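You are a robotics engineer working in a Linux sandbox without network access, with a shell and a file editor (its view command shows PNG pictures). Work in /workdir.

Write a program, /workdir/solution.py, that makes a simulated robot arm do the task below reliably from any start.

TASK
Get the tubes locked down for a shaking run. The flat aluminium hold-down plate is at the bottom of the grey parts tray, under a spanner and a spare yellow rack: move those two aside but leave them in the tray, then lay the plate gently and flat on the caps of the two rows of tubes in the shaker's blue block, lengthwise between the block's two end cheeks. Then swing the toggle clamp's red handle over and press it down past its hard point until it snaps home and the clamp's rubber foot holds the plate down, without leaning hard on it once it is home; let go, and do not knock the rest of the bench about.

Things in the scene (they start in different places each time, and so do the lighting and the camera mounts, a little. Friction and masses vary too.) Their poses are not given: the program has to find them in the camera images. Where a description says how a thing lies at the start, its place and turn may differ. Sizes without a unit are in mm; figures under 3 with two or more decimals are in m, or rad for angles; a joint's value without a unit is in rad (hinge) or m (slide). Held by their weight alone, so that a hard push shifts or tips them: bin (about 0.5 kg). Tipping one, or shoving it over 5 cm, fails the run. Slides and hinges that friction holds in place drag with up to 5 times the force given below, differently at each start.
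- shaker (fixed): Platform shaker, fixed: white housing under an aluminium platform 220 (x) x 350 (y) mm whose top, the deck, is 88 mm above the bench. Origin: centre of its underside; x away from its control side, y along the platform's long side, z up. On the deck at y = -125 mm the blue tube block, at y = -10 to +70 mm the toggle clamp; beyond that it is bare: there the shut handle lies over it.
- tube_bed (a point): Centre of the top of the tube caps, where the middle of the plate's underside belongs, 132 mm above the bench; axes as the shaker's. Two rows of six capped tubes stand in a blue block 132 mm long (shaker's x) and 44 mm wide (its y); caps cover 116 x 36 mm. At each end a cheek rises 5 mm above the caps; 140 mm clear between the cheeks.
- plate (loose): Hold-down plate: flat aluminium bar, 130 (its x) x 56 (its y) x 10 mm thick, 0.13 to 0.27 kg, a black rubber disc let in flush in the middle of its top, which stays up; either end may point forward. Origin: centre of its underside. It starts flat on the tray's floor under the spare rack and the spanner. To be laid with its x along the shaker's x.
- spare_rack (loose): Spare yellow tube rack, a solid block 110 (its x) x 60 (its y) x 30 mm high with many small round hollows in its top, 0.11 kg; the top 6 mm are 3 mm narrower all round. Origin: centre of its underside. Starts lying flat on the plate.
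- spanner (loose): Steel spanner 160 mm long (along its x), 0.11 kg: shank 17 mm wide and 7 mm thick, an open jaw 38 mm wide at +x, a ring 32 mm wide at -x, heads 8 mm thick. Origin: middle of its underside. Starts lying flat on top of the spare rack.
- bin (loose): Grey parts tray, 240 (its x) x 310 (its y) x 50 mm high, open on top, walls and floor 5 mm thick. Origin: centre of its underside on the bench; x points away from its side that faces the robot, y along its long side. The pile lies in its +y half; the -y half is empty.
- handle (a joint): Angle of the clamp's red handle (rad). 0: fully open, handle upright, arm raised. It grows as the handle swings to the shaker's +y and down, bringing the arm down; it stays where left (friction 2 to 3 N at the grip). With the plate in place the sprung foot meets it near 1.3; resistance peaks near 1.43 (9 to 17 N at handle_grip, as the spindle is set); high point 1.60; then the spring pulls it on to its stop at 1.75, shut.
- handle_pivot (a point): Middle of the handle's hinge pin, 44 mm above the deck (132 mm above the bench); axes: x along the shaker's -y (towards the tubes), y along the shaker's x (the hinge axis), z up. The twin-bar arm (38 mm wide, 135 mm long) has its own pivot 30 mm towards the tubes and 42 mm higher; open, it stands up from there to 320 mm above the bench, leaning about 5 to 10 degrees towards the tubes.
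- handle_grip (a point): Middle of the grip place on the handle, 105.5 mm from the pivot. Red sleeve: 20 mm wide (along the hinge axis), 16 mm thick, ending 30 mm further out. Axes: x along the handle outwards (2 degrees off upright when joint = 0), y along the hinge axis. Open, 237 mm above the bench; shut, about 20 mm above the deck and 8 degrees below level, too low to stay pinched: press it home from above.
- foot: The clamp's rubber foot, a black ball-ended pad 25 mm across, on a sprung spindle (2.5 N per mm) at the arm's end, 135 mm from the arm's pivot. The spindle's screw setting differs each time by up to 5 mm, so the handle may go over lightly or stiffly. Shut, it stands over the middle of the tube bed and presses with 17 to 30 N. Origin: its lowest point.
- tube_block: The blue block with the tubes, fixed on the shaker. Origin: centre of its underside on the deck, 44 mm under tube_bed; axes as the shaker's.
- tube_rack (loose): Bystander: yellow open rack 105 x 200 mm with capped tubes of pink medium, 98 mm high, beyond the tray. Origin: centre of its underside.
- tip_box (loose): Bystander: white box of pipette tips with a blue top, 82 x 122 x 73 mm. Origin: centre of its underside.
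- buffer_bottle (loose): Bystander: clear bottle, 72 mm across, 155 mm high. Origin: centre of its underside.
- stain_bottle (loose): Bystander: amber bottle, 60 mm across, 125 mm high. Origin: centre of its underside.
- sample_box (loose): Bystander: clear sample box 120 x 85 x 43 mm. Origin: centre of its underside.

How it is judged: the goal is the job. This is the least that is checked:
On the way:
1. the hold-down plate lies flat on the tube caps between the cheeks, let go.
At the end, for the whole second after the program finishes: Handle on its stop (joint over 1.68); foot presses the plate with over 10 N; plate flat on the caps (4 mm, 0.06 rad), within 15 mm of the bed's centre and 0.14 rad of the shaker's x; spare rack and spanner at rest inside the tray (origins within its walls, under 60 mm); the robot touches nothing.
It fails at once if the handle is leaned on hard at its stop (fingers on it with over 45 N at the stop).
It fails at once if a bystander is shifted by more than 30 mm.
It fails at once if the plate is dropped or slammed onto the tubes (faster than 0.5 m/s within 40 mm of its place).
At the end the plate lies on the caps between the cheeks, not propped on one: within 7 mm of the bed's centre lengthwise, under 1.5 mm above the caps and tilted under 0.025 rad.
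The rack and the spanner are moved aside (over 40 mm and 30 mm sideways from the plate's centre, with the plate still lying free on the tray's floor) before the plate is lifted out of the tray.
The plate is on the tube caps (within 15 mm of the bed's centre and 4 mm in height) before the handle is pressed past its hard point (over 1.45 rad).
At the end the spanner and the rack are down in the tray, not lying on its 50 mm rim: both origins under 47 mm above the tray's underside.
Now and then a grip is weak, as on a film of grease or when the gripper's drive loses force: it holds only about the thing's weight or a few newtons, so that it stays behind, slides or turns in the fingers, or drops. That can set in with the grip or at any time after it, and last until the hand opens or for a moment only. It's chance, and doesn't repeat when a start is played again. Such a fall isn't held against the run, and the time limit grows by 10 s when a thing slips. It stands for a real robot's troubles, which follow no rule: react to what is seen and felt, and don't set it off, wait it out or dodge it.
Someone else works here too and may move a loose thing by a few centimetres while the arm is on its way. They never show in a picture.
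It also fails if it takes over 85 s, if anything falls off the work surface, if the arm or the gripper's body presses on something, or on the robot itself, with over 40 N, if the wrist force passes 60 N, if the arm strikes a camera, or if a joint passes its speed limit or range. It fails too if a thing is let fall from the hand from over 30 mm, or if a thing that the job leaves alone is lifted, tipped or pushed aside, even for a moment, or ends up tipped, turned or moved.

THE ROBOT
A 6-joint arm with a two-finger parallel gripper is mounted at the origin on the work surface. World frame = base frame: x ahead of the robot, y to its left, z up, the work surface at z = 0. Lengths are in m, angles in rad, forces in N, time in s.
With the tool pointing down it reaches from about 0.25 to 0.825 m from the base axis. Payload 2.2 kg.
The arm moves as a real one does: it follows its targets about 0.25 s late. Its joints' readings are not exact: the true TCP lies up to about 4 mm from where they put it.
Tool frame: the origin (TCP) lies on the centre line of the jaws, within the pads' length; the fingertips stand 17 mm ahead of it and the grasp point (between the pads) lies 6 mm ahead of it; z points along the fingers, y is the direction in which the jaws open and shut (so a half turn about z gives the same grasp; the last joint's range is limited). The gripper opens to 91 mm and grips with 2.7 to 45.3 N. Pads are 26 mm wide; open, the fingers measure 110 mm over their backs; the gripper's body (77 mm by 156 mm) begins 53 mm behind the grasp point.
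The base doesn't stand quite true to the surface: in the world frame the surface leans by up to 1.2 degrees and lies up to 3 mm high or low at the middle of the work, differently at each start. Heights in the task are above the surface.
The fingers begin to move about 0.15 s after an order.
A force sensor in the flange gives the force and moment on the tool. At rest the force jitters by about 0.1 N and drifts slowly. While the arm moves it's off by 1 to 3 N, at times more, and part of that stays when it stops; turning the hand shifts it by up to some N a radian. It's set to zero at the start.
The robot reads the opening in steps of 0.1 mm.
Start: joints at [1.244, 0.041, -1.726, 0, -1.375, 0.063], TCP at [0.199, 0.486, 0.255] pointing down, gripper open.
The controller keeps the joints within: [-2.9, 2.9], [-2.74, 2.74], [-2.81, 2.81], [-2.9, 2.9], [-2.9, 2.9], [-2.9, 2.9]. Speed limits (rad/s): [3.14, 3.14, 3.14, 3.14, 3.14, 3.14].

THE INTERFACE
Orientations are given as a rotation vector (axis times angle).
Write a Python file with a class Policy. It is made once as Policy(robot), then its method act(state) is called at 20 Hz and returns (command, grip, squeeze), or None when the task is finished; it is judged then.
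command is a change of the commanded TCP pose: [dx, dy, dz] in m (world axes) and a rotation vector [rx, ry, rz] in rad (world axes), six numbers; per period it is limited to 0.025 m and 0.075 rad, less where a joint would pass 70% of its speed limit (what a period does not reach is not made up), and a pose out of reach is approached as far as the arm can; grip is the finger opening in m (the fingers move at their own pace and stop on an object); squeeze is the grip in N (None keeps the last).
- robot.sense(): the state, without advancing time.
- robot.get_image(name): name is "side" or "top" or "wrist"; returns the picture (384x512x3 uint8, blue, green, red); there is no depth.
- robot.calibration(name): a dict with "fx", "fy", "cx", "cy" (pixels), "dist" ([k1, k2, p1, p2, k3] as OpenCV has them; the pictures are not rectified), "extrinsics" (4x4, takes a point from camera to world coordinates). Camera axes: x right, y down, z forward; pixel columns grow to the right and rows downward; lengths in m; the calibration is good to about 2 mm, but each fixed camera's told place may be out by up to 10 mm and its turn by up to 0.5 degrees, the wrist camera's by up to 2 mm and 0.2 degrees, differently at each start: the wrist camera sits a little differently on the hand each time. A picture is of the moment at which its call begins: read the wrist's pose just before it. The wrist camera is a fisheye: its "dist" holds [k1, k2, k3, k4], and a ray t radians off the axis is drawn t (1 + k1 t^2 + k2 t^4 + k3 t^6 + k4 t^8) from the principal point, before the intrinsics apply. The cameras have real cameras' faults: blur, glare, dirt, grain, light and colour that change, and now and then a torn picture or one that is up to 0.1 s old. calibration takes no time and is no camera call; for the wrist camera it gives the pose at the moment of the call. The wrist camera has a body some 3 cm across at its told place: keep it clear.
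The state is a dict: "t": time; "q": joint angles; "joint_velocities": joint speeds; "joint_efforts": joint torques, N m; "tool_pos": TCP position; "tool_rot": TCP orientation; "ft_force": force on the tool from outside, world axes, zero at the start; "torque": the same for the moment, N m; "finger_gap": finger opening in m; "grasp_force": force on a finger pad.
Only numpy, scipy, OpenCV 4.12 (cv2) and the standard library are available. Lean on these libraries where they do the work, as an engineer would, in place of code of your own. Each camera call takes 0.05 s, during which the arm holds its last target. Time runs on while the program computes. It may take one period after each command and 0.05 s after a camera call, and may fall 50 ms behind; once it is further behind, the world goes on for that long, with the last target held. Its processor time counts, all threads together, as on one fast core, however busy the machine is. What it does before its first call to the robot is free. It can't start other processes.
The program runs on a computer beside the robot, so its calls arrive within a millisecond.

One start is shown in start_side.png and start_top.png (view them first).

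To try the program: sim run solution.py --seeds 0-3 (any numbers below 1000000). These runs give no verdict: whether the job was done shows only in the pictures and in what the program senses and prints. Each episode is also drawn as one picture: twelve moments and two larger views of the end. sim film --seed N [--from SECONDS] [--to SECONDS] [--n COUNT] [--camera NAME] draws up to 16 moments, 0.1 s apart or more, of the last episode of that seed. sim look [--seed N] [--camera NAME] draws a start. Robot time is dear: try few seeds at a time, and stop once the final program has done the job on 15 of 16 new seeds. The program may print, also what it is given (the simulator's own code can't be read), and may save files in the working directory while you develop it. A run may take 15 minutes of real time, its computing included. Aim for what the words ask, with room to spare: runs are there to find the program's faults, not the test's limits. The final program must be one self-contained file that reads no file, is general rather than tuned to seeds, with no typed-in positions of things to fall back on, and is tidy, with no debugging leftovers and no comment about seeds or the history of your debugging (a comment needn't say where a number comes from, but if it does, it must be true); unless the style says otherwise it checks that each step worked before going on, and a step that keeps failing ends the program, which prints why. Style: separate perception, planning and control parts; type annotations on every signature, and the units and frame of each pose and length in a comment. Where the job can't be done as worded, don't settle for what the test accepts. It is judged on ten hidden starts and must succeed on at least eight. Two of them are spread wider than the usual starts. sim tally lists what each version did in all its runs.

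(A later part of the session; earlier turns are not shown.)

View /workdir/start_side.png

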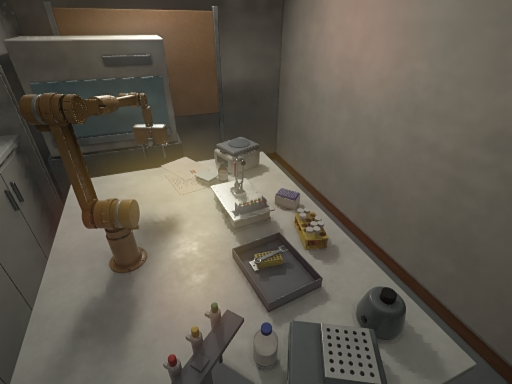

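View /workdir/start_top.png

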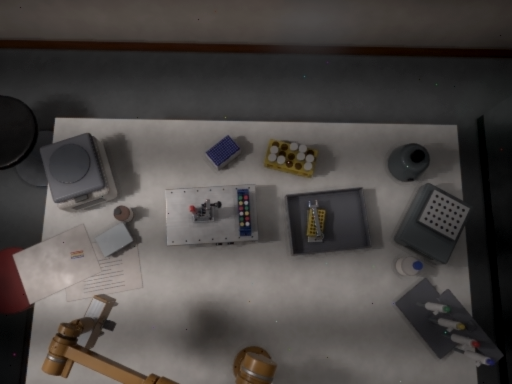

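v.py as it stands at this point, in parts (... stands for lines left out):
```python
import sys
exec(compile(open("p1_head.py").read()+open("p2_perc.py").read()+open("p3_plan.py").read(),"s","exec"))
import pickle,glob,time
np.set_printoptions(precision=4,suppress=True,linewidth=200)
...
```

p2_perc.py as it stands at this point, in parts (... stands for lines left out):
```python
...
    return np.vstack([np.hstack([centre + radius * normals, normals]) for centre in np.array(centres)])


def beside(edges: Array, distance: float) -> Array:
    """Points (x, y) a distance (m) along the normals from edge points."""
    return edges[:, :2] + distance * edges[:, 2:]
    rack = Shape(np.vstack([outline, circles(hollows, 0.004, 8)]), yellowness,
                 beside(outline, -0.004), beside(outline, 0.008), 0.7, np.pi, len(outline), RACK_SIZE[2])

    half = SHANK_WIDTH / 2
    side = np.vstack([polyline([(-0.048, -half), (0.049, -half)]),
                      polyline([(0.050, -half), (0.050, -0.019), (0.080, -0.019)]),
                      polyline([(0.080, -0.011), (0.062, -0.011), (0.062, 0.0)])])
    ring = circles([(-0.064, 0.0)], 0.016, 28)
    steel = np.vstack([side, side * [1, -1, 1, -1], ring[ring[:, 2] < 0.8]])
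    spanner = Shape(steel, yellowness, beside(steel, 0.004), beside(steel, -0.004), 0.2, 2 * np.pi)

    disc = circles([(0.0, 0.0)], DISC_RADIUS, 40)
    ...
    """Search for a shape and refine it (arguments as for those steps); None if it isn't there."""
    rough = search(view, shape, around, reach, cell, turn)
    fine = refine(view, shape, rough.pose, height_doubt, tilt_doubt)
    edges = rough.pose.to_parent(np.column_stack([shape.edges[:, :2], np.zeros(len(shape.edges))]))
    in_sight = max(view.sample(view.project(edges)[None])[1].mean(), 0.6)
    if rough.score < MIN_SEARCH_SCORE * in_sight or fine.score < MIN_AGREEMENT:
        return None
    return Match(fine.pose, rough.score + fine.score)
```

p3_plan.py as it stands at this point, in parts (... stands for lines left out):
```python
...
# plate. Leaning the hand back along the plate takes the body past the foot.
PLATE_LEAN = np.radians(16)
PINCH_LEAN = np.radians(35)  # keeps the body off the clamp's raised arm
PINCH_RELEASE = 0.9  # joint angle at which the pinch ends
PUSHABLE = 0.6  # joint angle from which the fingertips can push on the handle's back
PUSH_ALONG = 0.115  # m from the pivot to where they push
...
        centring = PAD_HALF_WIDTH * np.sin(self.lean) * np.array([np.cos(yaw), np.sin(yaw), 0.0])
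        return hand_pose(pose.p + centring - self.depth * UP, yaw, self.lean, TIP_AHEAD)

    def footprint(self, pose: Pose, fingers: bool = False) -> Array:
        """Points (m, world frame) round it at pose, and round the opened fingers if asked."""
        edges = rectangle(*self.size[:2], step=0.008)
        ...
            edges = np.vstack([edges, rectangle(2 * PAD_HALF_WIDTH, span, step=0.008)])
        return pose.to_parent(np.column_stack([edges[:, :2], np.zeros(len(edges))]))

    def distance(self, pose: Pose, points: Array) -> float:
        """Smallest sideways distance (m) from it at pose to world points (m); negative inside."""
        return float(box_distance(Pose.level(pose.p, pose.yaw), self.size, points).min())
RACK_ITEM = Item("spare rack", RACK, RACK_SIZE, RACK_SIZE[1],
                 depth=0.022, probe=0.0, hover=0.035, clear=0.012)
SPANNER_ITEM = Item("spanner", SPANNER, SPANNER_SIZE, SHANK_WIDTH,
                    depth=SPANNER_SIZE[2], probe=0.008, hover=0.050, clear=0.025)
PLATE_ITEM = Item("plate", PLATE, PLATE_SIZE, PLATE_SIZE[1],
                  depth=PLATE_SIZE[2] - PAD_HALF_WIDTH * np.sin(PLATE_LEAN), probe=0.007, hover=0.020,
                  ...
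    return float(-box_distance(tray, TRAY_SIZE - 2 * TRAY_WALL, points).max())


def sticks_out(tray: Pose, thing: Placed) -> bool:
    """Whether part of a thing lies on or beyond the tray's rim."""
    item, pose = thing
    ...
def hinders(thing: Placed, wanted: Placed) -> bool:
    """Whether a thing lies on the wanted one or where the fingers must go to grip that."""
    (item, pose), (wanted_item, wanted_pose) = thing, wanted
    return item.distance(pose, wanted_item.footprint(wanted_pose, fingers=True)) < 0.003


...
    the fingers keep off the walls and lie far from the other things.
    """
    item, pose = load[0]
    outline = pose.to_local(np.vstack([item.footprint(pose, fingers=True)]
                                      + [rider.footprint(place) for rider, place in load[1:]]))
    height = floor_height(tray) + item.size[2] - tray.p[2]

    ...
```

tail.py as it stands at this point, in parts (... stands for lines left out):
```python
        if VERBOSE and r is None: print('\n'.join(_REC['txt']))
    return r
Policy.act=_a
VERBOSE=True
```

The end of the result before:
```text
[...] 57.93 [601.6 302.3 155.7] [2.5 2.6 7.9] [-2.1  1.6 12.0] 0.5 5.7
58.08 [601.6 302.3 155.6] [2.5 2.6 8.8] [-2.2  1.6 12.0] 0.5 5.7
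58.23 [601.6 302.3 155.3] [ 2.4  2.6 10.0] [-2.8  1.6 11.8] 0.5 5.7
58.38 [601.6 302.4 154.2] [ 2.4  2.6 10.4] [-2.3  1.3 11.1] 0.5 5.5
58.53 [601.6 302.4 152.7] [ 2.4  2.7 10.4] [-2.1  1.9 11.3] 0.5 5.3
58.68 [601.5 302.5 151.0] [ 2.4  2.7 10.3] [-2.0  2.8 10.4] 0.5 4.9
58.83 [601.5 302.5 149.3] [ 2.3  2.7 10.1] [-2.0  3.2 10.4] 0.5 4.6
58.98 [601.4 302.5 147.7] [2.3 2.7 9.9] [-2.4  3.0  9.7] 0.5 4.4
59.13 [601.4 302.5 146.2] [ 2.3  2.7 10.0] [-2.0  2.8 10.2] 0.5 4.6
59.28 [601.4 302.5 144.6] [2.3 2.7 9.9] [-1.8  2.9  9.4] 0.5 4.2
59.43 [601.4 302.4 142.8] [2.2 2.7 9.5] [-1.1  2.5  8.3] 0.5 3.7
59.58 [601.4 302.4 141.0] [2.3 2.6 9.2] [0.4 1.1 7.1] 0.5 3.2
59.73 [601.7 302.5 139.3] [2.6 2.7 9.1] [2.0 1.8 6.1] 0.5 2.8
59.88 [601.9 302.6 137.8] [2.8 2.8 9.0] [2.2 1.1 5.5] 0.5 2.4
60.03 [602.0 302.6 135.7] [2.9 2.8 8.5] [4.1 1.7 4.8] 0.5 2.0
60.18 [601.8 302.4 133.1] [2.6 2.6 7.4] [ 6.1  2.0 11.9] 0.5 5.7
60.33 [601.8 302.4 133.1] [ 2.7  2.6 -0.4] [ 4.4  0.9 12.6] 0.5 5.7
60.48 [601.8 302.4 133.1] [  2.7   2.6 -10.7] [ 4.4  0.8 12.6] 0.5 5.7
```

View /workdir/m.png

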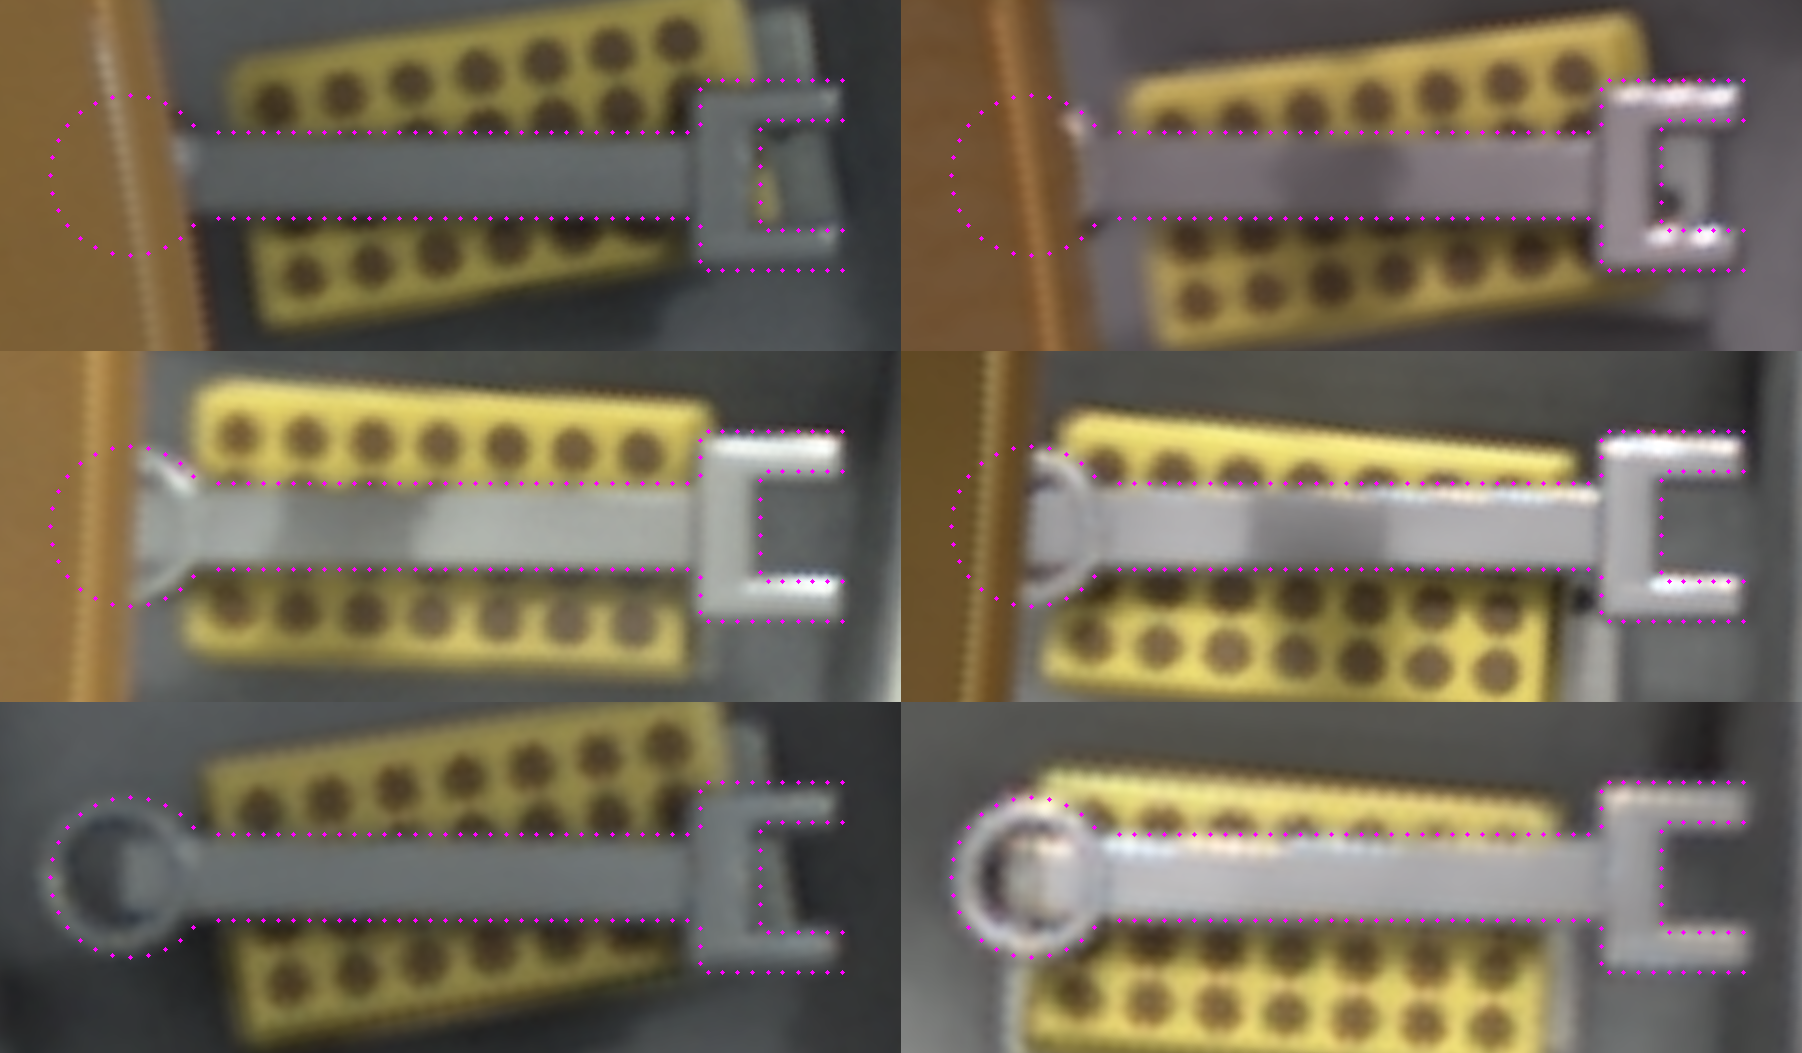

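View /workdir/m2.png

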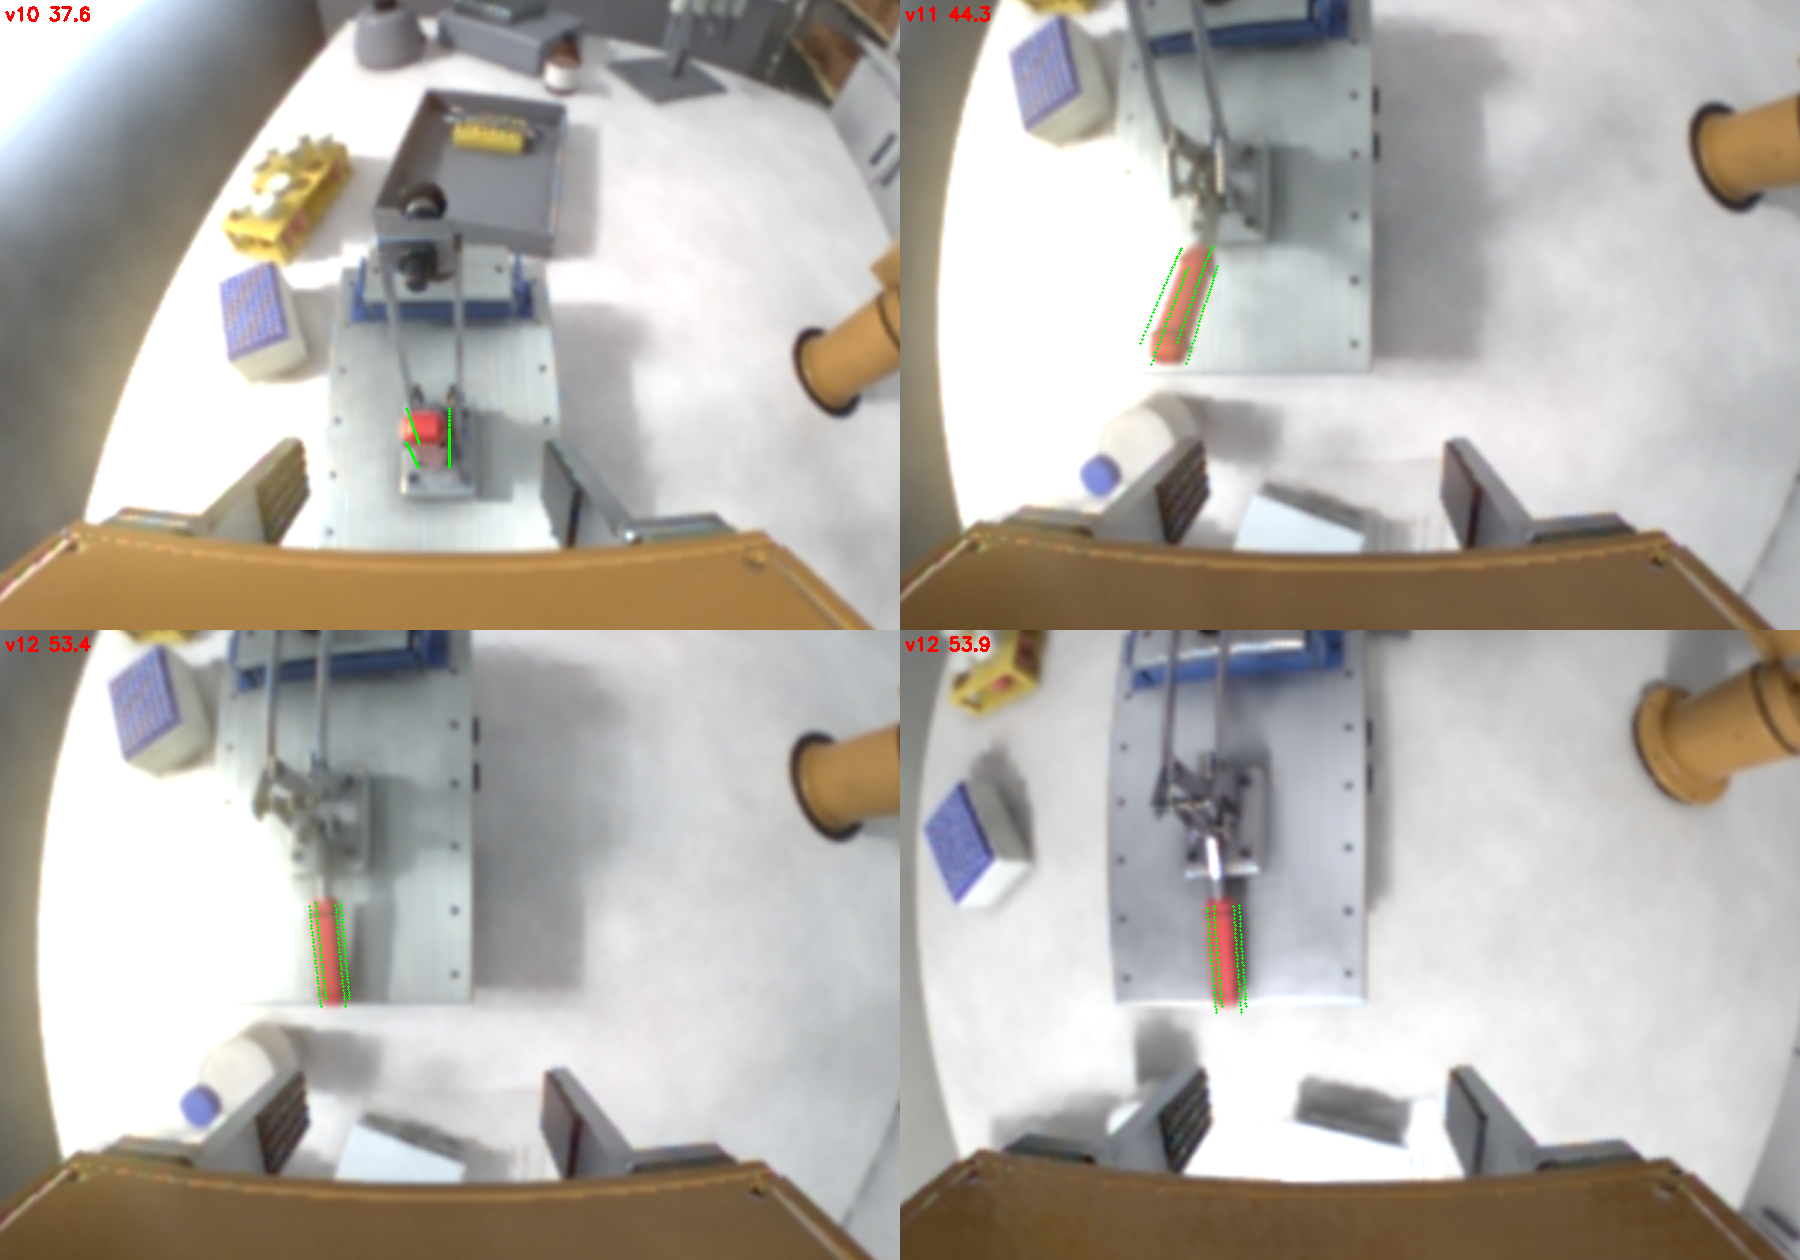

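```bash
cd /workdir; python3 - <<'E'
from ed import F
f=F('p2_perc.py')
f.span("    half = SHANK_WIDTH / 2","    spanner = Shape",'''    half = SHANK_WIDTH / 2 - 0.0003  # its edges are rounded
    side = np.vstack([polyline([(-0.048, -half), (0.049, -half)]),
                      polyline([(0.0495, -half), (0.0495, -0.0183), (0.079, -0.0183)]),
                      polyline([(0.079, -0.011), (0.061, -0.011), (0.061, 0.0)])])
    ring = circles([(-0.064, 0.0)], 0.0157, 28)
    steel = np.vstack([side, side * [1, -1, 1, -1], ring[ring[:, 2] < 0.8]])
''')
f=F('p3_plan.py')
f.rep("PINCH_RELEASE = 0.9 ","PINCH_RELEASE = 1.0 ")
f.rep("probe=0.008, hover=0.050","probe=0.011, hover=0.075")
f.rep('''def sticks_out(''','''def wall_dodge(tray: Pose, thing: Placed) -> Array:
    """Least shift (m, world frame) of the opened jaws across a thing that keeps them off the walls."""
    item, pose = thing
    if box_distance(tray, TRAY_SIZE, pose.p[None])[0] > 0 or pose.p[2] - item.depth > tray.p[2]:
        return np.zeros(3)
    across = Pose.level(pose.p, pose.yaw).r.apply([0.0, 1.0, 0.0])
    fingers = item.fingers(pose)
    for shift in sorted(np.arange(-0.008, 0.0081, 0.001), key=abs):
        if wall_clearance(tray, fingers + shift * across) > 0.003:
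            return shift * across
    raise TaskError(f"the {item.name} lies too close to the tray's wall to be gripped")


def sticks_out(''')
f.span("    def footprint","    def distance",'''    def footprint(self, pose: Pose) -> Array:
        """Points (m, world frame) round it at pose."""
        return on_face(pose, rectangle(*self.size[:2], step=0.008))

    def fingers(self, pose: Pose) -> Array:
        """Points (m, world frame) round the fingers, opened to grip it at pose."""
        span = self.width + JAW_SLACK + 2 * FINGER_THICKNESS
        return on_face(pose, rectangle(2 * PAD_HALF_WIDTH, span, step=0.008))

''')
f.rep("    return item.distance(pose, wanted_item.footprint(wanted_pose, fingers=True)) < 0.003","    needed = np.vstack([wanted_item.footprint(wanted_pose), wanted_item.fingers(wanted_pose)])\n    return item.distance(pose, needed) < 0.005")
f.rep('''np.vstack([item.footprint(pose, fingers=True)]
                                      + [rider.footprint(place) for rider, place in load[1:]]))''','''np.vstack([item.fingers(pose)] + [thing.footprint(place) for thing, place in load]))''')
f=F('p2_perc.py')
f.rep('''def beside(''','''def on_face(pose: Pose, edges: Array) -> Array:
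    """World points (m) of edge points that lie in the x-y plane of pose."""
    return pose.to_parent(np.column_stack([edges[:, :2], np.zeros(len(edges))]))


def beside(''')
f.rep('''    edges = rough.pose.to_parent(np.column_stack([shape.edges[:, :2], np.zeros(len(shape.edges))]))
    in_sight = max(view.sample(view.project(edges)[None])[1].mean(), 0.6)
''','''    _, visible = view.sample(view.project(on_face(rough.pose, shape.edges))[None])
    in_sight = max(visible.mean(), 0.6)
''')
f=F('p4_ctl.py')
f.rep("0.35, 0.20, 0.08","0.35, 0.25, 0.08")
f.rep('''        self.held: Optional[Item] = None
''','''        self.held: Optional[Item] = None
        self.picked_at: Optional[Pose] = None  # TCP pose of the grip, while the thing is above that place
''')
f.rep('''slipped out of the fingers")
''','''slipped out of the fingers")
        if self.held is not None and self.picked_at is not None and self.state["grasp_force"] < self.squeeze / 3:
            raise Setback(f"the grip on the {self.held.name} has gone weak")
''')
f.rep("raises Setback on a bump or when a held thing is lost.\"\"\"","raises Setback on a bump, when a held thing is lost,\n        and when the grip weakens while the thing can still be put straight back.\n        \"\"\"")
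f.rep("self.held, self.opening = item, self.gap - HOLD_MARGIN","self.held, self.picked_at, self.opening = item, self.target, self.gap - HOLD_MARGIN")
f.rep('''    def open(self''','''    def carry_over(self, goal: Pose) -> Steps:
        """Take the held thing sideways, until the TCP is above the pose goal."""
        self.picked_at = None
        yield from self.move_over(goal, CARRY_SPEED)

    def open(self''')
f.rep('''        if item is not None:
            yield from arm.settle()
''','''        if item is not None:
            if arm.picked_at is not None and arm.pose.p[2] > arm.picked_at.p[2] + 0.025:
                yield from arm.move(arm.picked_at.shifted(0.02 * UP), CARRY_SPEED)
            yield from arm.settle()
''')
f.rep("        yield from self.arm.move_over(hand, CARRY_SPEED)\n        yield from self.put_down(RACK","        yield from self.arm.carry_over(hand)\n        yield from self.put_down(RACK")
f.rep("        yield from self.arm.move_over(hand, CARRY_SPEED)\n","        yield from self.arm.carry_over(hand)\n")
f.rep("            yield from arm.move(above, CARRY_SPEED)\n","            yield from arm.carry_over(above)\n")
f.rep("        hover = item.grasp(guess, self.bed.yaw).shifted((item.depth + item.hover) * UP)\n","        hover = self.grasp(item, guess).shifted((item.depth + item.hover) * UP)\n")
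f.rep("        grasp = item.grasp(pose, self.bed.yaw)\n","        grasp = self.grasp(item, pose)\n")
f.rep('''    def sight(''','''    def grasp(self, item: Item, pose: Pose) -> Pose:
        """TCP pose at which to shut the fingers on a thing at pose."""
        return item.grasp(pose, self.bed.yaw).shifted(wall_dodge(self.tray, (item, pose)))

    def sight(''')
f.rep("(0.007, 0.007), turn=0.1","(0.006, 0.012), turn=0.15")
f.rep("        in_hand = arm.pose.inv() * Pose.level(pose.p, pose.yaw)\n","        in_hand = arm.pose.inv() * Pose.level(pose.p, pose.yaw)\n        in_hand = in_hand.shifted([0.0, -in_hand.p[1], 0.0])  # the jaws have centred it\n")
f.rep("(0.006, 0.012), turn=0.15","(0.006, 0.006), turn=0.15")
f.rep('''                    return
            self.plate_astray = True''','''                    return
                if wall_clearance(self.tray, plate.p[None]) > 0 and plate.p[2] < self.tray.p[2] - 0.02:
                    yield from self.clear_plate()
            self.plate_astray = True''')
f.rep("        for _ in range(ATTEMPTS):\n            if self.joint is None","        for _ in range(ATTEMPTS - 1):\n            if self.joint is None")
f.rep("self.joint > HANDLE_HIGH_POINT:","self.joint > HANDLE_HIGH_POINT - 0.04:")
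f=F('tail.py')
f.rep("VERBOSE=True","VERBOSE=True\n")
E
cat > inj.py <<'E'
# dev-only fault injection, picked per start
_I={'mode':None,'until':-1,'done':False}
MODES={57910:'plate_rise',4067:'spanner',47666:'plate_bed',33363:'rack_carry',17594:'cheek',47362:'plate_lateral',31952:'spanner_off'}
def _key():
    c=_REC['views'][0][1]['extrinsics']; return int(abs(c[0,3]*1e7+c[1,3]*1e9)%100000)
_ntm=next_to_move
def next_to_move(*a):
    if MODES.get(_key())=='spanner' and not _I['done']: _I['done']=True; return SPANNER_ITEM
    return _ntm(*a)
_pd=Job.put_down
def _put(self,item,hand):
    m=MODES.get(_key())
    if m=='cheek' and item is PLATE_ITEM and not _I['done']:
        _I['done']=True; hand=hand.shifted(self.bed.r.apply([.009,0,0]))
    yield from _pd(self,item,hand)
Job.put_down=_put
_ms=Job.move_spanner
_mr=Job.move_rack
def _mrack(self,seen,sp):
    if MODES.get(_key())=='spanner_off' and not _I['done']:
        _I['done']=True
        # take the rack away with the spanner, then lay the spanner back on the plate
        yield from _mr(self,seen,sp)
        rack,sp,pl=yield from self.survey_tray()
        yield from _ms(self,sp,Pose.level(pl.p+[0,-.012,0],pl.yaw+.25))
    else: yield from _mr(self,seen,sp)
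Job.move_rack=_mrack
_a2=Policy.act
def _a3(self,st):
    r=_a2(self,st)
    if r is None: return r
    a=self.arm;m=MODES.get(_key());z=st['tool_pos'][2];y=st['tool_pos'][1]
    if a.held and not _I['done']:
        if a.picked_at is not None: _I['p']=a.picked_at.p
        d=np.linalg.norm((st['tool_pos']-_I['p'])[:2])
        go={'plate_rise':a.held is PLATE_ITEM and z>.12,'plate_bed':a.held is PLATE_ITEM and y>.025,
            'rack_carry':a.held is RACK_ITEM and d>.025,'plate_lateral':a.held is PLATE_ITEM and d>.14}.get(m,False)
        if go: _I['done']=True;_I['until']=st['t']+.15;print('inject',m,st['t'])
    if st['t']<=_I['until']: return r[0],a.held.width+.004 if a.held else r[1],r[2]
    return r
Policy.act=_a3
E
sh b.sh inj.py; sim run dev.py --seeds 1,3,11,4,2,8,0 | grep -v TRAY
```

```text
seed 1: ran (77.03 s, 2.02 s of it while the program computed)
  peaks (forces smoothed over 0.04 s; joint_speed as a share of its limit): {'wrist_N': 22.53, 'joint_speed': 0.48}
  printed:
    24.6 s, laying the plate: the grip on the plate has gone weak
    inject plate_rise 35.9167
    36.1 s, laying the plate: the grip on the plate has gone weak
    Plate laid and clamp shut at 75.6 s
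    d/r_57910.pkl
    top SHAKER [0.552 0.084 0.099] 0.22 1.42
    4.4 v1 BED [0.5541 0.0649 0.13  ] yaw 0.177 tilt 0.003 sc 0.94 0.95
    6.2 v2 RACK [ 0.5532 -0.1831  0.0445] yaw -0.033 tilt 0.001 sc 0.94 0.89
    6.2 v2 SPANNER [ 0.547  -0.185   0.0442] yaw -0.187 tilt 0.001 sc 0.72 0.92
    8.0 v3 RACK [ 0.5528 -0.1835  0.0445] yaw -0.033 tilt 0.003 sc 1.10 0.85
    8.0 v3 SPANNER [ 0.545  -0.1859  0.0471] yaw -0.191 tilt 0.001 sc 0.66 0.92
    10.7 lower touched=False z-h=3.4 z=0.0428
    12.3 v4 RACK [ 0.5536 -0.1822  0.0618] yaw -0.039 tilt 0.011 sc 0.47 0.74
    16.8 lower touched=True z-h=12.1 z=0.0305
    19.6 v5 RACK [ 0.5489 -0.3165  0.0337] yaw -0.016 tilt 0.003 sc 0.79 0.85
    19.6 v5 SPANNER [ 0.5424 -0.3203  0.0353] yaw -0.163 tilt 0.002 sc 0.67 0.87
    19.6 v5 PLATE [ 0.5564 -0.1865  0.0121] yaw -0.013 tilt 0.002 sc 1.10 0.99
    21.7 v6 PLATE [ 0.5564 -0.1875  0.0119] yaw -0.012 tilt 0.003 sc 1.02 0.99
    23.2 lower touched=False z-h=3.5 z=0.0295
    24.0 lower touched=True z-h=8.7 z=0.0235
    25.3 lower touched=True z-h=7.1 z=0.0235
    27.6 v7 PLATE [ 0.5576 -0.1851  0.0137] yaw -0.017 tilt 0.122 sc 1.10 1.00
    27.6 v7 PLATE [ 0.5576 -0.1852  0.0141] yaw -0.018 tilt 0.124 sc 0.96 1.00
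    27.6 v7 PLATE [ 0.5576 -0.1852  0.0145] yaw -0.018 tilt 0.128 sc 0.78 1.00
    27.6 v7 PLATE [ 0.5595 -0.1939  0.0521] yaw -0.016 tilt 0.097 sc 0.63 0.63
    27.6 v7 PLATE [ 0.5669 -0.1968  0.0956] yaw -0.019 tilt 0.119 sc 0.48 0.50
    27.6 v7 PLATE [ 0.5614 -0.1972  0.1181] yaw -0.015 tilt 0.089 sc 0.40 0.52
    27.6 v7 PLATE [ 0.5024 -0.1395  0.14  ] yaw 0.248 tilt 0.000 sc 0.35 0.00
    29.2 v8 RACK [ 0.5495 -0.3167  0.0338] yaw -0.020 tilt 0.002 sc 0.79 0.85
    29.2 v8 SPANNER [ 0.5426 -0.3197  0.0378] yaw -0.165 tilt 0.001 sc 0.68 0.88
    29.2 v8 PLATE [ 0.5579 -0.1851  0.0122] yaw -0.017 tilt 0.002 sc 1.08 0.99
    31.3 v9 PLATE [ 0.5578 -0.186   0.0118] yaw -0.015 tilt 0.003 sc 1.02 0.99
    32.8 lower touched=False z-h=3.5 z=0.0294
    33.6 lower touched=True z-h=8.7 z=0.0235
    35.0 v10 PLATE [ 0.5548 -0.1833  0.0275] yaw -0.019 tilt 0.015 sc 0.89 0.99
    38.7 lower touched=True z-h=16.6 z=0.0331
    41.0 v11 PLATE [ 0.5652 -0.2019  0.0127] yaw -0.049 tilt 0.118 sc 1.09 1.00
    41.0 v11 PLATE [ 0.5652 -0.2019  0.0131] yaw -0.049 tilt 0.121 sc 0.93 1.00
    41.0 v11 PLATE [ 0.5652 -0.202   0.0134] yaw -0.049 tilt 0.124 sc 0.76 1.00
    41.0 v11 PLATE [ 0.5713 -0.2059  0.0661] yaw 0.016 tilt 0.327 sc 0.64 0.42
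    41.0 v11 PLATE [ 0.5729 -0.2065  0.0795] yaw 0.100 tilt 0.058 sc 0.49 0.35
    41.0 v11 PLATE [ 0.5648 -0.2071  0.1174] yaw -0.043 tilt 0.079 sc 0.38 0.56
    41.0 v11 PLATE [ 0.505  -0.1387  0.1342] yaw 0.368 tilt 0.025 sc 0.35 0.34
    42.5 v12 RACK [ 0.5496 -0.3166  0.0339] yaw -0.019 tilt 0.002 sc 0.79 0.86
    42.5 v12 SPANNER [ 0.5423 -0.3191  0.0394] yaw -0.166 tilt 0.002 sc 0.68 0.90
    42.5 v12 PLATE [ 0.5656 -0.2019  0.012 ] yaw -0.048 tilt 0.001 sc 1.10 1.00
    44.5 v13 PLATE [ 0.5655 -0.2027  0.0119] yaw -0.047 tilt 0.003 sc 1.02 1.00
    46.1 lower touched=False z-h=3.5 z=0.0295
    46.8 lower touched=True z-h=8.6 z=0.0234
    48.2 v14 PLATE [ 0.5627 -0.1999  0.0274] yaw -0.051 tilt 0.017 sc 0.88 1.00
    51.4 v15 PLATE [0.5545 0.0645 0.1606] yaw 0.197 tilt 0.007 sc 0.81 0.77
    54.0 lower touched=True z-h=10.8 z=0.1503
    55.9 v16 PLATE [0.5557 0.0665 0.1396] yaw 0.150 tilt 0.009 sc 1.08 0.81
    59.9 v17 handle [0.075 0.002]
    66.7 v18 handle [0.85 0.  ]
    71.7 lower touched=False z-h=3.6 z=0.1493
    73.7 lower touched=True z-h=18.4 z=0.1326
    75.6 v19 handle [1.8 0. ]
seed 3: ran (61.49 s, 1.19 s of it while the program computed)
  peaks (forces smoothed over 0.04 s; joint_speed as a share of its limit): {'wrist_N': 19.97, 'joint_speed': 0.49}
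  printed:
    10.7 s, clearing the plate: the fingers landed on something beside the spanner
    Plate laid and clamp shut at 60.1 s
    d/r_4067.pkl
    top SHAKER [0.492 0.012 0.099] 0.00 1.43
    4.5 v1 BED [0.4896 0.0185 0.1261] yaw 0.033 tilt 0.002 sc 0.81 0.92
    6.1 v2 RACK [ 0.4508 -0.1648  0.0354] yaw 0.082 tilt 0.002 sc 0.92 0.83
    6.1 v2 SPANNER [ 0.4477 -0.1616  0.0377] yaw -0.049 tilt 0.000 sc 0.76 0.92
    7.6 v3 SPANNER [ 0.445  -0.1627  0.0367] yaw -0.047 tilt 0.001 sc 0.75 0.81
    10.3 lower touched=False z-h=3.5 z=0.0568
    10.7 lower touched=True z-h=18.1 z=0.0538
    12.8 v4 RACK [ 0.4512 -0.1599  0.0354] yaw 0.083 tilt 0.001 sc 0.89 0.81
    12.8 v4 SPANNER [ 0.4481 -0.1566  0.0373] yaw -0.050 tilt 0.001 sc 0.76 0.88
    12.8 v4 PLATE [ 0.4484 -0.1697  0.0086] yaw -0.050 tilt 0.000 sc 0.35 0.53
    14.8 v5 RACK [ 0.4509 -0.1608  0.0384] yaw 0.083 tilt 0.005 sc 1.03 0.82
    14.8 v5 SPANNER [ 0.4449 -0.1586  0.0412] yaw -0.053 tilt 0.001 sc 0.64 0.85
    17.5 lower touched=False z-h=3.4 z=0.0368
    19.1 v6 RACK [ 0.4506 -0.1608  0.054 ] yaw 0.097 tilt 0.010 sc 0.49 0.79
    23.5 lower touched=True z-h=10.7 z=0.0231
    26.3 v7 RACK [ 0.4295 -0.2961  0.0245] yaw -0.114 tilt 0.002 sc 0.81 0.89
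    26.3 v7 SPANNER [ 0.4264 -0.2941  0.0266] yaw -0.259 tilt 0.000 sc 0.70 0.94
    26.3 v7 PLATE [ 0.4529 -0.1659  0.0041] yaw -0.098 tilt 0.002 sc 1.07 1.00
    28.4 v8 PLATE [ 0.452  -0.1672  0.0066] yaw -0.093 tilt 0.002 sc 1.06 0.98
    30.0 lower touched=False z-h=3.5 z=0.0242
    30.9 lower touched=True z-h=6.6 z=0.0161
    32.3 v9 PLATE [ 0.4492 -0.1658  0.0217] yaw -0.087 tilt 0.027 sc 0.88 0.97
    35.2 v10 PLATE [0.4896 0.0181 0.1546] yaw 0.033 tilt 0.005 sc 0.77 0.93
    38.1 lower touched=True z-h=11.1 z=0.1448
    40.1 v11 PLATE [0.4917 0.0198 0.1354] yaw 0.030 tilt 0.003 sc 1.06 0.97
    44.1 v12 handle [-0.    -0.003]
    51.0 v13 handle [0.825 0.   ]
    56.1 lower touched=False z-h=3.7 z=0.1455
    58.1 lower touched=True z-h=17.7 z=0.1281
    60.0 v14 handle [1.65 0.  ]
seed 11: ran (53.23 s, 1.18 s of it while the program computed)
  peaks (forces smoothed over 0.04 s; joint_speed as a share of its limit): {'wrist_N': 18.43, 'joint_speed': 0.47}
  printed:
    inject plate_bed 29.6417
    30.1 s, laying the plate: the plate slipped out of the fingers
    Plate laid and clamp shut at 51.8 s
    d/r_47666.pkl
    top SHAKER [0.462 0.036 0.099] -0.19 0.84
    5.9 v2 BED [0.4661 0.0373 0.125 ] yaw -0.191 tilt 0.002 sc 0.77 0.91
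    7.7 v3 RACK [ 0.5106 -0.1829  0.0368] yaw 0.004 tilt 0.001 sc 0.93 0.84
    7.7 v3 SPANNER [ 0.5176 -0.1819  0.0406] yaw 0.050 tilt 0.000 sc 0.89 0.93
    9.5 v4 RACK [ 0.5103 -0.1837  0.0407] yaw 0.007 tilt 0.002 sc 1.16 0.86
    9.5 v4 SPANNER [ 0.5156 -0.1835  0.0467] yaw 0.048 tilt 0.001 sc 0.76 0.94
    12.2 lower touched=False z-h=3.4 z=0.0391
    13.8 v5 RACK [ 0.5089 -0.1829  0.0541] yaw 0.009 tilt 0.026 sc 0.63 0.68
    18.5 lower touched=True z-h=10.6 z=0.0272
    21.3 v6 RACK [ 0.4727 -0.3239  0.029 ] yaw -0.123 tilt 0.001 sc 0.80 0.83
    21.3 v6 SPANNER [ 0.4792 -0.3255  0.0312] yaw -0.064 tilt 0.001 sc 0.81 0.95
    21.3 v6 PLATE [ 0.5072 -0.1805  0.0073] yaw -0.108 tilt 0.002 sc 1.07 1.00
    23.4 v7 PLATE [ 0.5068 -0.1812  0.0085] yaw -0.107 tilt 0.002 sc 1.02 0.99
    24.9 lower touched=False z-h=3.5 z=0.0262
    25.6 lower touched=True z-h=8.6 z=0.0200
    27.0 v8 PLATE [ 0.5034 -0.1809  0.0234] yaw -0.102 tilt 0.031 sc 0.83 0.98
    31.7 v9 PLATE [0.4692 0.0379 0.1345] yaw -0.189 tilt 0.002 sc 1.02 0.96
    35.7 v10 handle [ 0.125 -0.001]
    42.5 v11 handle [0.9 0. ]
    47.8 lower touched=False z-h=4.5 z=0.1451
    49.9 lower touched=True z-h=16.9 z=0.1262
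    51.8 v12 handle [1.75 0.  ]
seed 4: ran (80.23 s, 2.13 s of it while the program computed)
  peaks (forces smoothed over 0.04 s; joint_speed as a share of its limit): {'wrist_N': 16.6, 'joint_speed': 0.44}
  printed:
    inject rack_carry 12.975
    13.5 s, clearing the plate: the spare rack slipped out of the fingers
    Plate laid and clamp shut at 78.8 s
    d/r_33363.pkl
    top SHAKER [0.552 0.036 0.099] -0.15 1.32
    4.5 v1 BED [0.5546 0.0376 0.132 ] yaw -0.173 tilt 0.003 sc 0.86 0.90
    6.2 v2 RACK [ 0.6708 -0.1533  0.0427] yaw -0.167 tilt 0.003 sc 0.88 0.69
    6.2 v2 SPANNER [ 0.6834 -0.1468  0.0521] yaw -0.091 tilt 0.002 sc 0.76 0.96
    7.9 v3 RACK [ 0.6709 -0.1535  0.0444] yaw -0.170 tilt 0.003 sc 1.05 0.74
    7.9 v3 SPANNER [ 0.684  -0.1469  0.0498] yaw -0.085 tilt 0.004 sc 0.72 0.91
    10.7 lower touched=False z-h=3.4 z=0.0428
    12.3 v4 RACK [ 0.6715 -0.1535  0.061 ] yaw -0.169 tilt 0.023 sc 0.49 0.66
    15.7 v5 RACK [ 0.6541 -0.233   0.0341] yaw -0.179 tilt 0.000 sc 1.18 0.97
    15.7 v5 SPANNER [ 0.657  -0.1949  0.0408] yaw 2.973 tilt 0.000 sc 0.50 0.62
    15.7 v5 SPANNER [ 0.7213 -0.2791  0.0144] yaw 1.226 tilt 0.002 sc 0.64 0.92
    15.7 v5 SPANNER [ 0.7209 -0.2788  0.0162] yaw 1.227 tilt 0.001 sc 0.56 0.92
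    15.7 v5 SPANNER [ 0.7144 -0.2773  0.0414] yaw 1.210 tilt 0.001 sc 0.52 0.74
    15.7 v5 PLATE [ 0.6717 -0.157   0.0117] yaw -0.115 tilt 0.002 sc 1.10 1.00
    17.9 v6 RACK [ 0.6547 -0.234   0.0358] yaw -0.185 tilt 0.009 sc 1.39 0.93
    20.6 lower touched=False z-h=3.4 z=0.0342
    22.2 v7 RACK [ 0.6543 -0.2337  0.051 ] yaw -0.186 tilt 0.025 sc 0.70 0.94
    25.6 lower touched=True z-h=14.1 z=0.0330
    28.1 v8 RACK [ 0.6166 -0.254   0.0347] yaw -0.093 tilt 0.001 sc 1.17 0.99
    28.1 v8 SPANNER [ 0.6242 -0.2127  0.0445] yaw -0.065 tilt 0.001 sc 0.44 0.54
    28.1 v8 SPANNER [ 0.7213 -0.2792  0.0147] yaw 1.229 tilt 0.002 sc 0.60 0.93
    28.1 v8 SPANNER [ 0.7209 -0.2788  0.0165] yaw 1.229 tilt 0.001 sc 0.53 0.91
    28.1 v8 SPANNER [ 0.7142 -0.2773  0.0422] yaw 1.209 tilt 0.001 sc 0.48 0.76
    28.1 v8 PLATE [ 0.6679 -0.1659  0.0117] yaw -0.075 tilt 0.001 sc 1.09 1.00
    31.2 v9 SPANNER [ 0.7224 -0.279   0.0125] yaw 1.230 tilt 0.004 sc 0.65 0.88
    33.9 lower touched=False z-h=3.5 z=0.0326
    35.2 lower touched=True z-h=10.9 z=0.0224
    36.8 v10 SPANNER [ 0.7229 -0.2779  0.0239] yaw 1.219 tilt 0.061 sc 0.33 0.97
    41.0 lower touched=True z-h=21.8 z=0.0668
    42.4 lower touched=True z-h=8.3 z=0.0603
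    44.8 v11 RACK [ 0.6253 -0.2592  0.0333] yaw -0.069 tilt 0.000 sc 0.88 0.86
    44.8 v11 SPANNER [ 0.6153 -0.2528  0.043 ] yaw -0.059 tilt 0.003 sc 0.75 0.91
    44.8 v11 PLATE [ 0.655  -0.1614  0.0117] yaw -0.123 tilt 0.001 sc 1.06 1.00
    46.9 v12 PLATE [ 0.6553 -0.1626  0.0129] yaw -0.117 tilt 0.001 sc 1.12 0.99
    48.4 lower touched=False z-h=3.5 z=0.0305
    49.1 lower touched=True z-h=9.4 z=0.0253
    50.5 v13 PLATE [ 0.6522 -0.1619  0.027 ] yaw -0.116 tilt 0.011 sc 0.99 0.98
    53.5 v14 PLATE [0.5552 0.0372 0.1606] yaw -0.175 tilt 0.016 sc 0.87 0.88
    56.3 lower touched=True z-h=10.5 z=0.1530
    58.3 v15 PLATE [0.556  0.0387 0.1416] yaw -0.175 tilt 0.003 sc 1.04 0.85
    62.3 v16 handle [ 0.075 -0.001]
    69.0 v17 handle [0.825 0.   ]
    74.5 lower touched=False z-h=7.9 z=0.1555
    76.9 lower touched=True z-h=16.8 z=0.1331
    78.8 v18 handle [1.825 0.   ]
seed 2: ran (67.7 s, 0.75 s of it while the program computed)
  peaks (forces smoothed over 0.04 s; joint_speed as a share of its limit): {'wrist_N': 19.54, 'joint_speed': 0.47}
  printed:
    Plate laid and clamp shut at 66.3 s
    d/r_17594.pkl
    top SHAKER [0.504 0.024 0.099] -0.15 1.39
    4.4 v1 BED [0.4833 0.0223 0.1292] yaw -0.169 tilt 0.003 sc 0.80 0.92
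    6.2 v2 RACK [ 0.4253 -0.1799  0.0388] yaw -0.256 tilt 0.003 sc 0.88 0.79
    6.2 v2 SPANNER [ 0.4379 -0.18    0.0491] yaw -0.484 tilt 0.003 sc 0.73 0.95
    7.9 v3 RACK [ 0.4257 -0.1799  0.042 ] yaw -0.265 tilt 0.004 sc 1.11 0.80
    7.9 v3 SPANNER [ 0.4384 -0.1798  0.0467] yaw -0.482 tilt 0.003 sc 0.70 0.92
    10.4 lower touched=False z-h=3.4 z=0.0403
    12.0 v4 RACK [ 0.4255 -0.1802  0.0569] yaw -0.261 tilt 0.035 sc 0.58 0.78
    16.9 lower touched=True z-h=9.3 z=0.0257
    19.7 v5 RACK [ 0.4134 -0.327   0.0258] yaw -0.144 tilt 0.001 sc 0.82 0.80
    19.7 v5 SPANNER [ 0.4264 -0.327   0.0286] yaw -0.358 tilt 0.000 sc 0.75 0.92
    19.7 v5 PLATE [ 0.4262 -0.1815  0.0076] yaw -0.317 tilt 0.002 sc 1.01 1.00
    21.8 v6 PLATE [ 0.4258 -0.1821  0.009 ] yaw -0.317 tilt 0.002 sc 0.86 1.00
    23.3 lower touched=False z-h=3.6 z=0.0267
    24.2 lower touched=True z-h=7.4 z=0.0194
    25.8 v7 PLATE [ 0.4257 -0.1819  0.0267] yaw -0.313 tilt 0.002 sc 0.66 1.00
    28.8 v8 PLATE [0.4834 0.0219 0.1579] yaw -0.171 tilt 0.029 sc 0.53 0.93
    31.2 lower touched=True z-h=14.5 z=0.1521
    33.1 v9 PLATE [0.4936 0.0223 0.1395] yaw -0.165 tilt 0.002 sc 0.86 0.93
    34.5 v10 PLATE [0.4931 0.0215 0.1406] yaw -0.176 tilt 0.002 sc 0.69 0.85
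    37.7 lower touched=False z-h=6.7 z=0.1614
    39.2 lower touched=False z-h=1.3 z=0.1449
    40.7 v11 PLATE [0.4926 0.0214 0.1569] yaw -0.168 tilt 0.001 sc 0.49 0.97
    41.7 v12 PLATE [0.4838 0.023  0.1586] yaw -0.172 tilt 0.006 sc 0.54 0.97
    44.3 lower touched=True z-h=12.5 z=0.1435
    46.2 v13 PLATE [0.4844 0.0231 0.1385] yaw -0.174 tilt 0.003 sc 0.87 0.85
    50.2 v14 handle [ 0.05  -0.001]
    57.0 v15 handle [0.85 0.  ]
    62.5 lower touched=False z-h=6.2 z=0.1511
    64.4 lower touched=True z-h=20.8 z=0.1343
    66.2 v16 handle [1.75 0.  ]
seed 8: ran (52.44 s, 2.39 s of it while the program computed)
  peaks (forces smoothed over 0.04 s; joint_speed as a share of its limit): {'wrist_N': 28.85, 'joint_speed': 0.34}
  printed:
    inject plate_lateral 27.0667
    27.6 s, laying the plate: the plate slipped out of the fingers
    33.0 s, laying the plate: the fingers landed on something beside the plate
    39.1 s, laying the plate: the fingers landed on something beside the plate
    45.1 s, laying the plate: the fingers landed on something beside the plate
    51.1 s, laying the plate: the fingers landed on something beside the plate
    Stopped at 51.1 s: laying the plate failed 5 times
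    d/r_47362.pkl
    top SHAKER [0.534 0.06  0.099] 0.15 1.42
    4.4 v1 BED [0.5268 0.0654 0.1311] yaw 0.108 tilt 0.002 sc 0.88 0.91
    6.6 v2 RACK [ 0.5322 -0.3027  0.0431] yaw -0.198 tilt 0.000 sc 0.95 0.86
    6.6 v2 SPANNER [ 0.5269 -0.3     0.0518] yaw -0.093 tilt 0.002 sc 0.84 0.98
    8.3 v3 RACK [ 0.5323 -0.3031  0.045 ] yaw -0.202 tilt 0.006 sc 1.12 0.88
    8.3 v3 SPANNER [ 0.527  -0.2997  0.0478] yaw -0.089 tilt 0.001 sc 0.70 0.98
    11.0 lower touched=False z-h=3.4 z=0.0434
    12.6 v4 RACK [ 0.533  -0.3021  0.0616] yaw -0.208 tilt 0.031 sc 0.50 0.86
    16.3 lower touched=True z-h=11.9 z=0.0309
    19.1 v5 RACK [ 0.5489 -0.4422  0.0333] yaw -0.041 tilt 0.002 sc 0.84 0.82
    19.1 v5 SPANNER [ 0.5444 -0.4405  0.036 ] yaw 0.078 tilt 0.001 sc 0.79 0.95
    19.1 v5 PLATE [ 0.5397 -0.3005  0.0116] yaw -0.171 tilt 0.001 sc 1.07 1.00
    21.1 v6 PLATE [ 0.5394 -0.3011  0.0125] yaw -0.169 tilt 0.001 sc 1.05 0.99
    22.6 lower touched=False z-h=3.5 z=0.0302
    23.4 lower touched=True z-h=7.7 z=0.0231
    24.8 v7 PLATE [ 0.5372 -0.2986  0.0274] yaw -0.168 tilt 0.009 sc 0.90 1.00
    29.2 v8 PLATE [ 0.5303 -0.0659  0.0033] yaw -0.035 tilt 0.019 sc 0.94 0.97
    29.2 v8 PLATE [ 0.5304 -0.0659  0.0037] yaw -0.035 tilt 0.017 sc 0.84 0.98
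    29.2 v8 PLATE [ 0.5313 -0.0711  0.0419] yaw -0.049 tilt 0.073 sc 0.76 0.68
    29.2 v8 PLATE [ 0.5345 -0.0736  0.0719] yaw -0.161 tilt 0.019 sc 0.72 0.35
    29.2 v8 PLATE [ 0.5306 -0.0743  0.1018] yaw -0.037 tilt 0.054 sc 0.64 0.48
    29.2 v8 PLATE [ 0.5393 -0.074   0.1282] yaw 0.030 tilt 0.052 sc 0.55 0.27
    29.2 v8 PLATE [ 0.5454 -0.0744  0.1443] yaw -0.014 tilt 0.071 sc 0.47 0.26
    31.5 v9 PLATE [ 0.5304 -0.0663  0.0072] yaw -0.032 tilt 0.001 sc 0.94 1.00
    33.0 lower touched=True z-h=6.8 z=0.0281
    35.3 v10 PLATE [ 0.5305 -0.0655  0.0041] yaw -0.038 tilt 0.022 sc 0.93 0.98
    35.3 v10 PLATE [ 0.5305 -0.0655  0.0045] yaw -0.038 tilt 0.025 sc 0.86 0.98
    35.3 v10 PLATE [ 0.5314 -0.0744  0.0423] yaw -0.056 tilt 0.084 sc 0.78 0.67
    35.3 v10 PLATE [ 0.5353 -0.0808  0.0727] yaw 0.000 tilt 0.095 sc 0.71 0.64
    35.3 v10 PLATE [ 0.5323 -0.0819  0.0859] yaw -0.006 tilt 0.146 sc 0.60 0.51
    35.3 v10 PLATE [ 0.5331 -0.0848  0.1185] yaw -0.043 tilt 0.133 sc 0.54 0.46
    35.3 v10 PLATE [ 0.545  -0.0859  0.1529] yaw -0.018 tilt 0.206 sc 0.48 0.22
    37.6 v11 PLATE [ 0.5305 -0.0663  0.0072] yaw -0.033 tilt 0.001 sc 0.95 1.00
    39.1 lower touched=True z-h=6.7 z=0.0281
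    41.3 v12 PLATE [ 0.5306 -0.0654  0.0041] yaw -0.037 tilt 0.027 sc 0.93 0.98
    41.3 v12 PLATE [ 0.5306 -0.0655  0.0046] yaw -0.038 tilt 0.030 sc 0.86 0.98
    41.3 v12 PLATE [ 0.5315 -0.0745  0.0425] yaw -0.055 tilt 0.081 sc 0.77 0.69
    41.3 v12 PLATE [ 0.5354 -0.0805  0.0713] yaw 0.011 tilt 0.078 sc 0.71 0.65
    41.3 v12 PLATE [ 0.5328 -0.0827  0.0806] yaw -0.043 tilt 0.036 sc 0.59 0.55
    41.3 v12 PLATE [ 0.5345 -0.0854  0.123 ] yaw -0.044 tilt 0.179 sc 0.54 0.35
    41.3 v12 PLATE [ 0.545  -0.0859  0.1517] yaw -0.029 tilt 0.195 sc 0.48 0.31
    43.6 v13 PLATE [ 0.5305 -0.0663  0.0072] yaw -0.033 tilt 0.001 sc 0.95 1.00
    45.1 lower touched=True z-h=6.7 z=0.0281
    47.4 v14 PLATE [ 0.5305 -0.0655  0.0043] yaw -0.038 tilt 0.018 sc 0.94 0.98
    47.4 v14 PLATE [ 0.5305 -0.0655  0.0046] yaw -0.038 tilt 0.021 sc 0.86 0.99
    47.4 v14 PLATE [ 0.5313 -0.0745  0.043 ] yaw -0.056 tilt 0.094 sc 0.78 0.69
    47.4 v14 PLATE [ 0.5355 -0.0807  0.0721] yaw 0.012 tilt 0.095 sc 0.70 0.63
    47.4 v14 PLATE [ 0.5325 -0.0828  0.0824] yaw -0.043 tilt 0.029 sc 0.60 0.53
    47.4 v14 PLATE [ 0.5346 -0.0853  0.1228] yaw -0.044 tilt 0.171 sc 0.54 0.38
    47.4 v14 PLATE [ 0.5451 -0.0862  0.1528] yaw -0.025 tilt 0.225 sc 0.48 0.32
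    49.6 v15 PLATE [ 0.5305 -0.0663  0.0073] yaw -0.034 tilt 0.001 sc 0.95 1.00
    51.1 lower touched=True z-h=6.7 z=0.0281
seed 0: stopped at 85.00 s: out of time (85.0 s, 1.55 s of it while the program computed)
  peaks (forces smoothed over 0.04 s; joint_speed as a share of its limit): {'wrist_N': 14.31, 'joint_speed': 0.32}
  printed:
    80.1 s, laying the plate: the plate isn't where it was
    d/r_31952.pkl
    83.2 s, laying the plate: the plate isn't where it was
seed 0 drawn, picture: /workdir/pics/film_19_0.png
seed 1 drawn, picture: /workdir/pics/film_19_1.png
seed 2 drawn, picture: /workdir/pics/film_19_2.png
seed 3 drawn, picture: /workdir/pics/film_19_3.png
seed 4 drawn, picture: /workdir/pics/film_19_4.png
seed 8 drawn, picture: /workdir/pics/film_19_8.png
seed 11 drawn, picture: /workdir/pics/film_19_11.png
7 run
```

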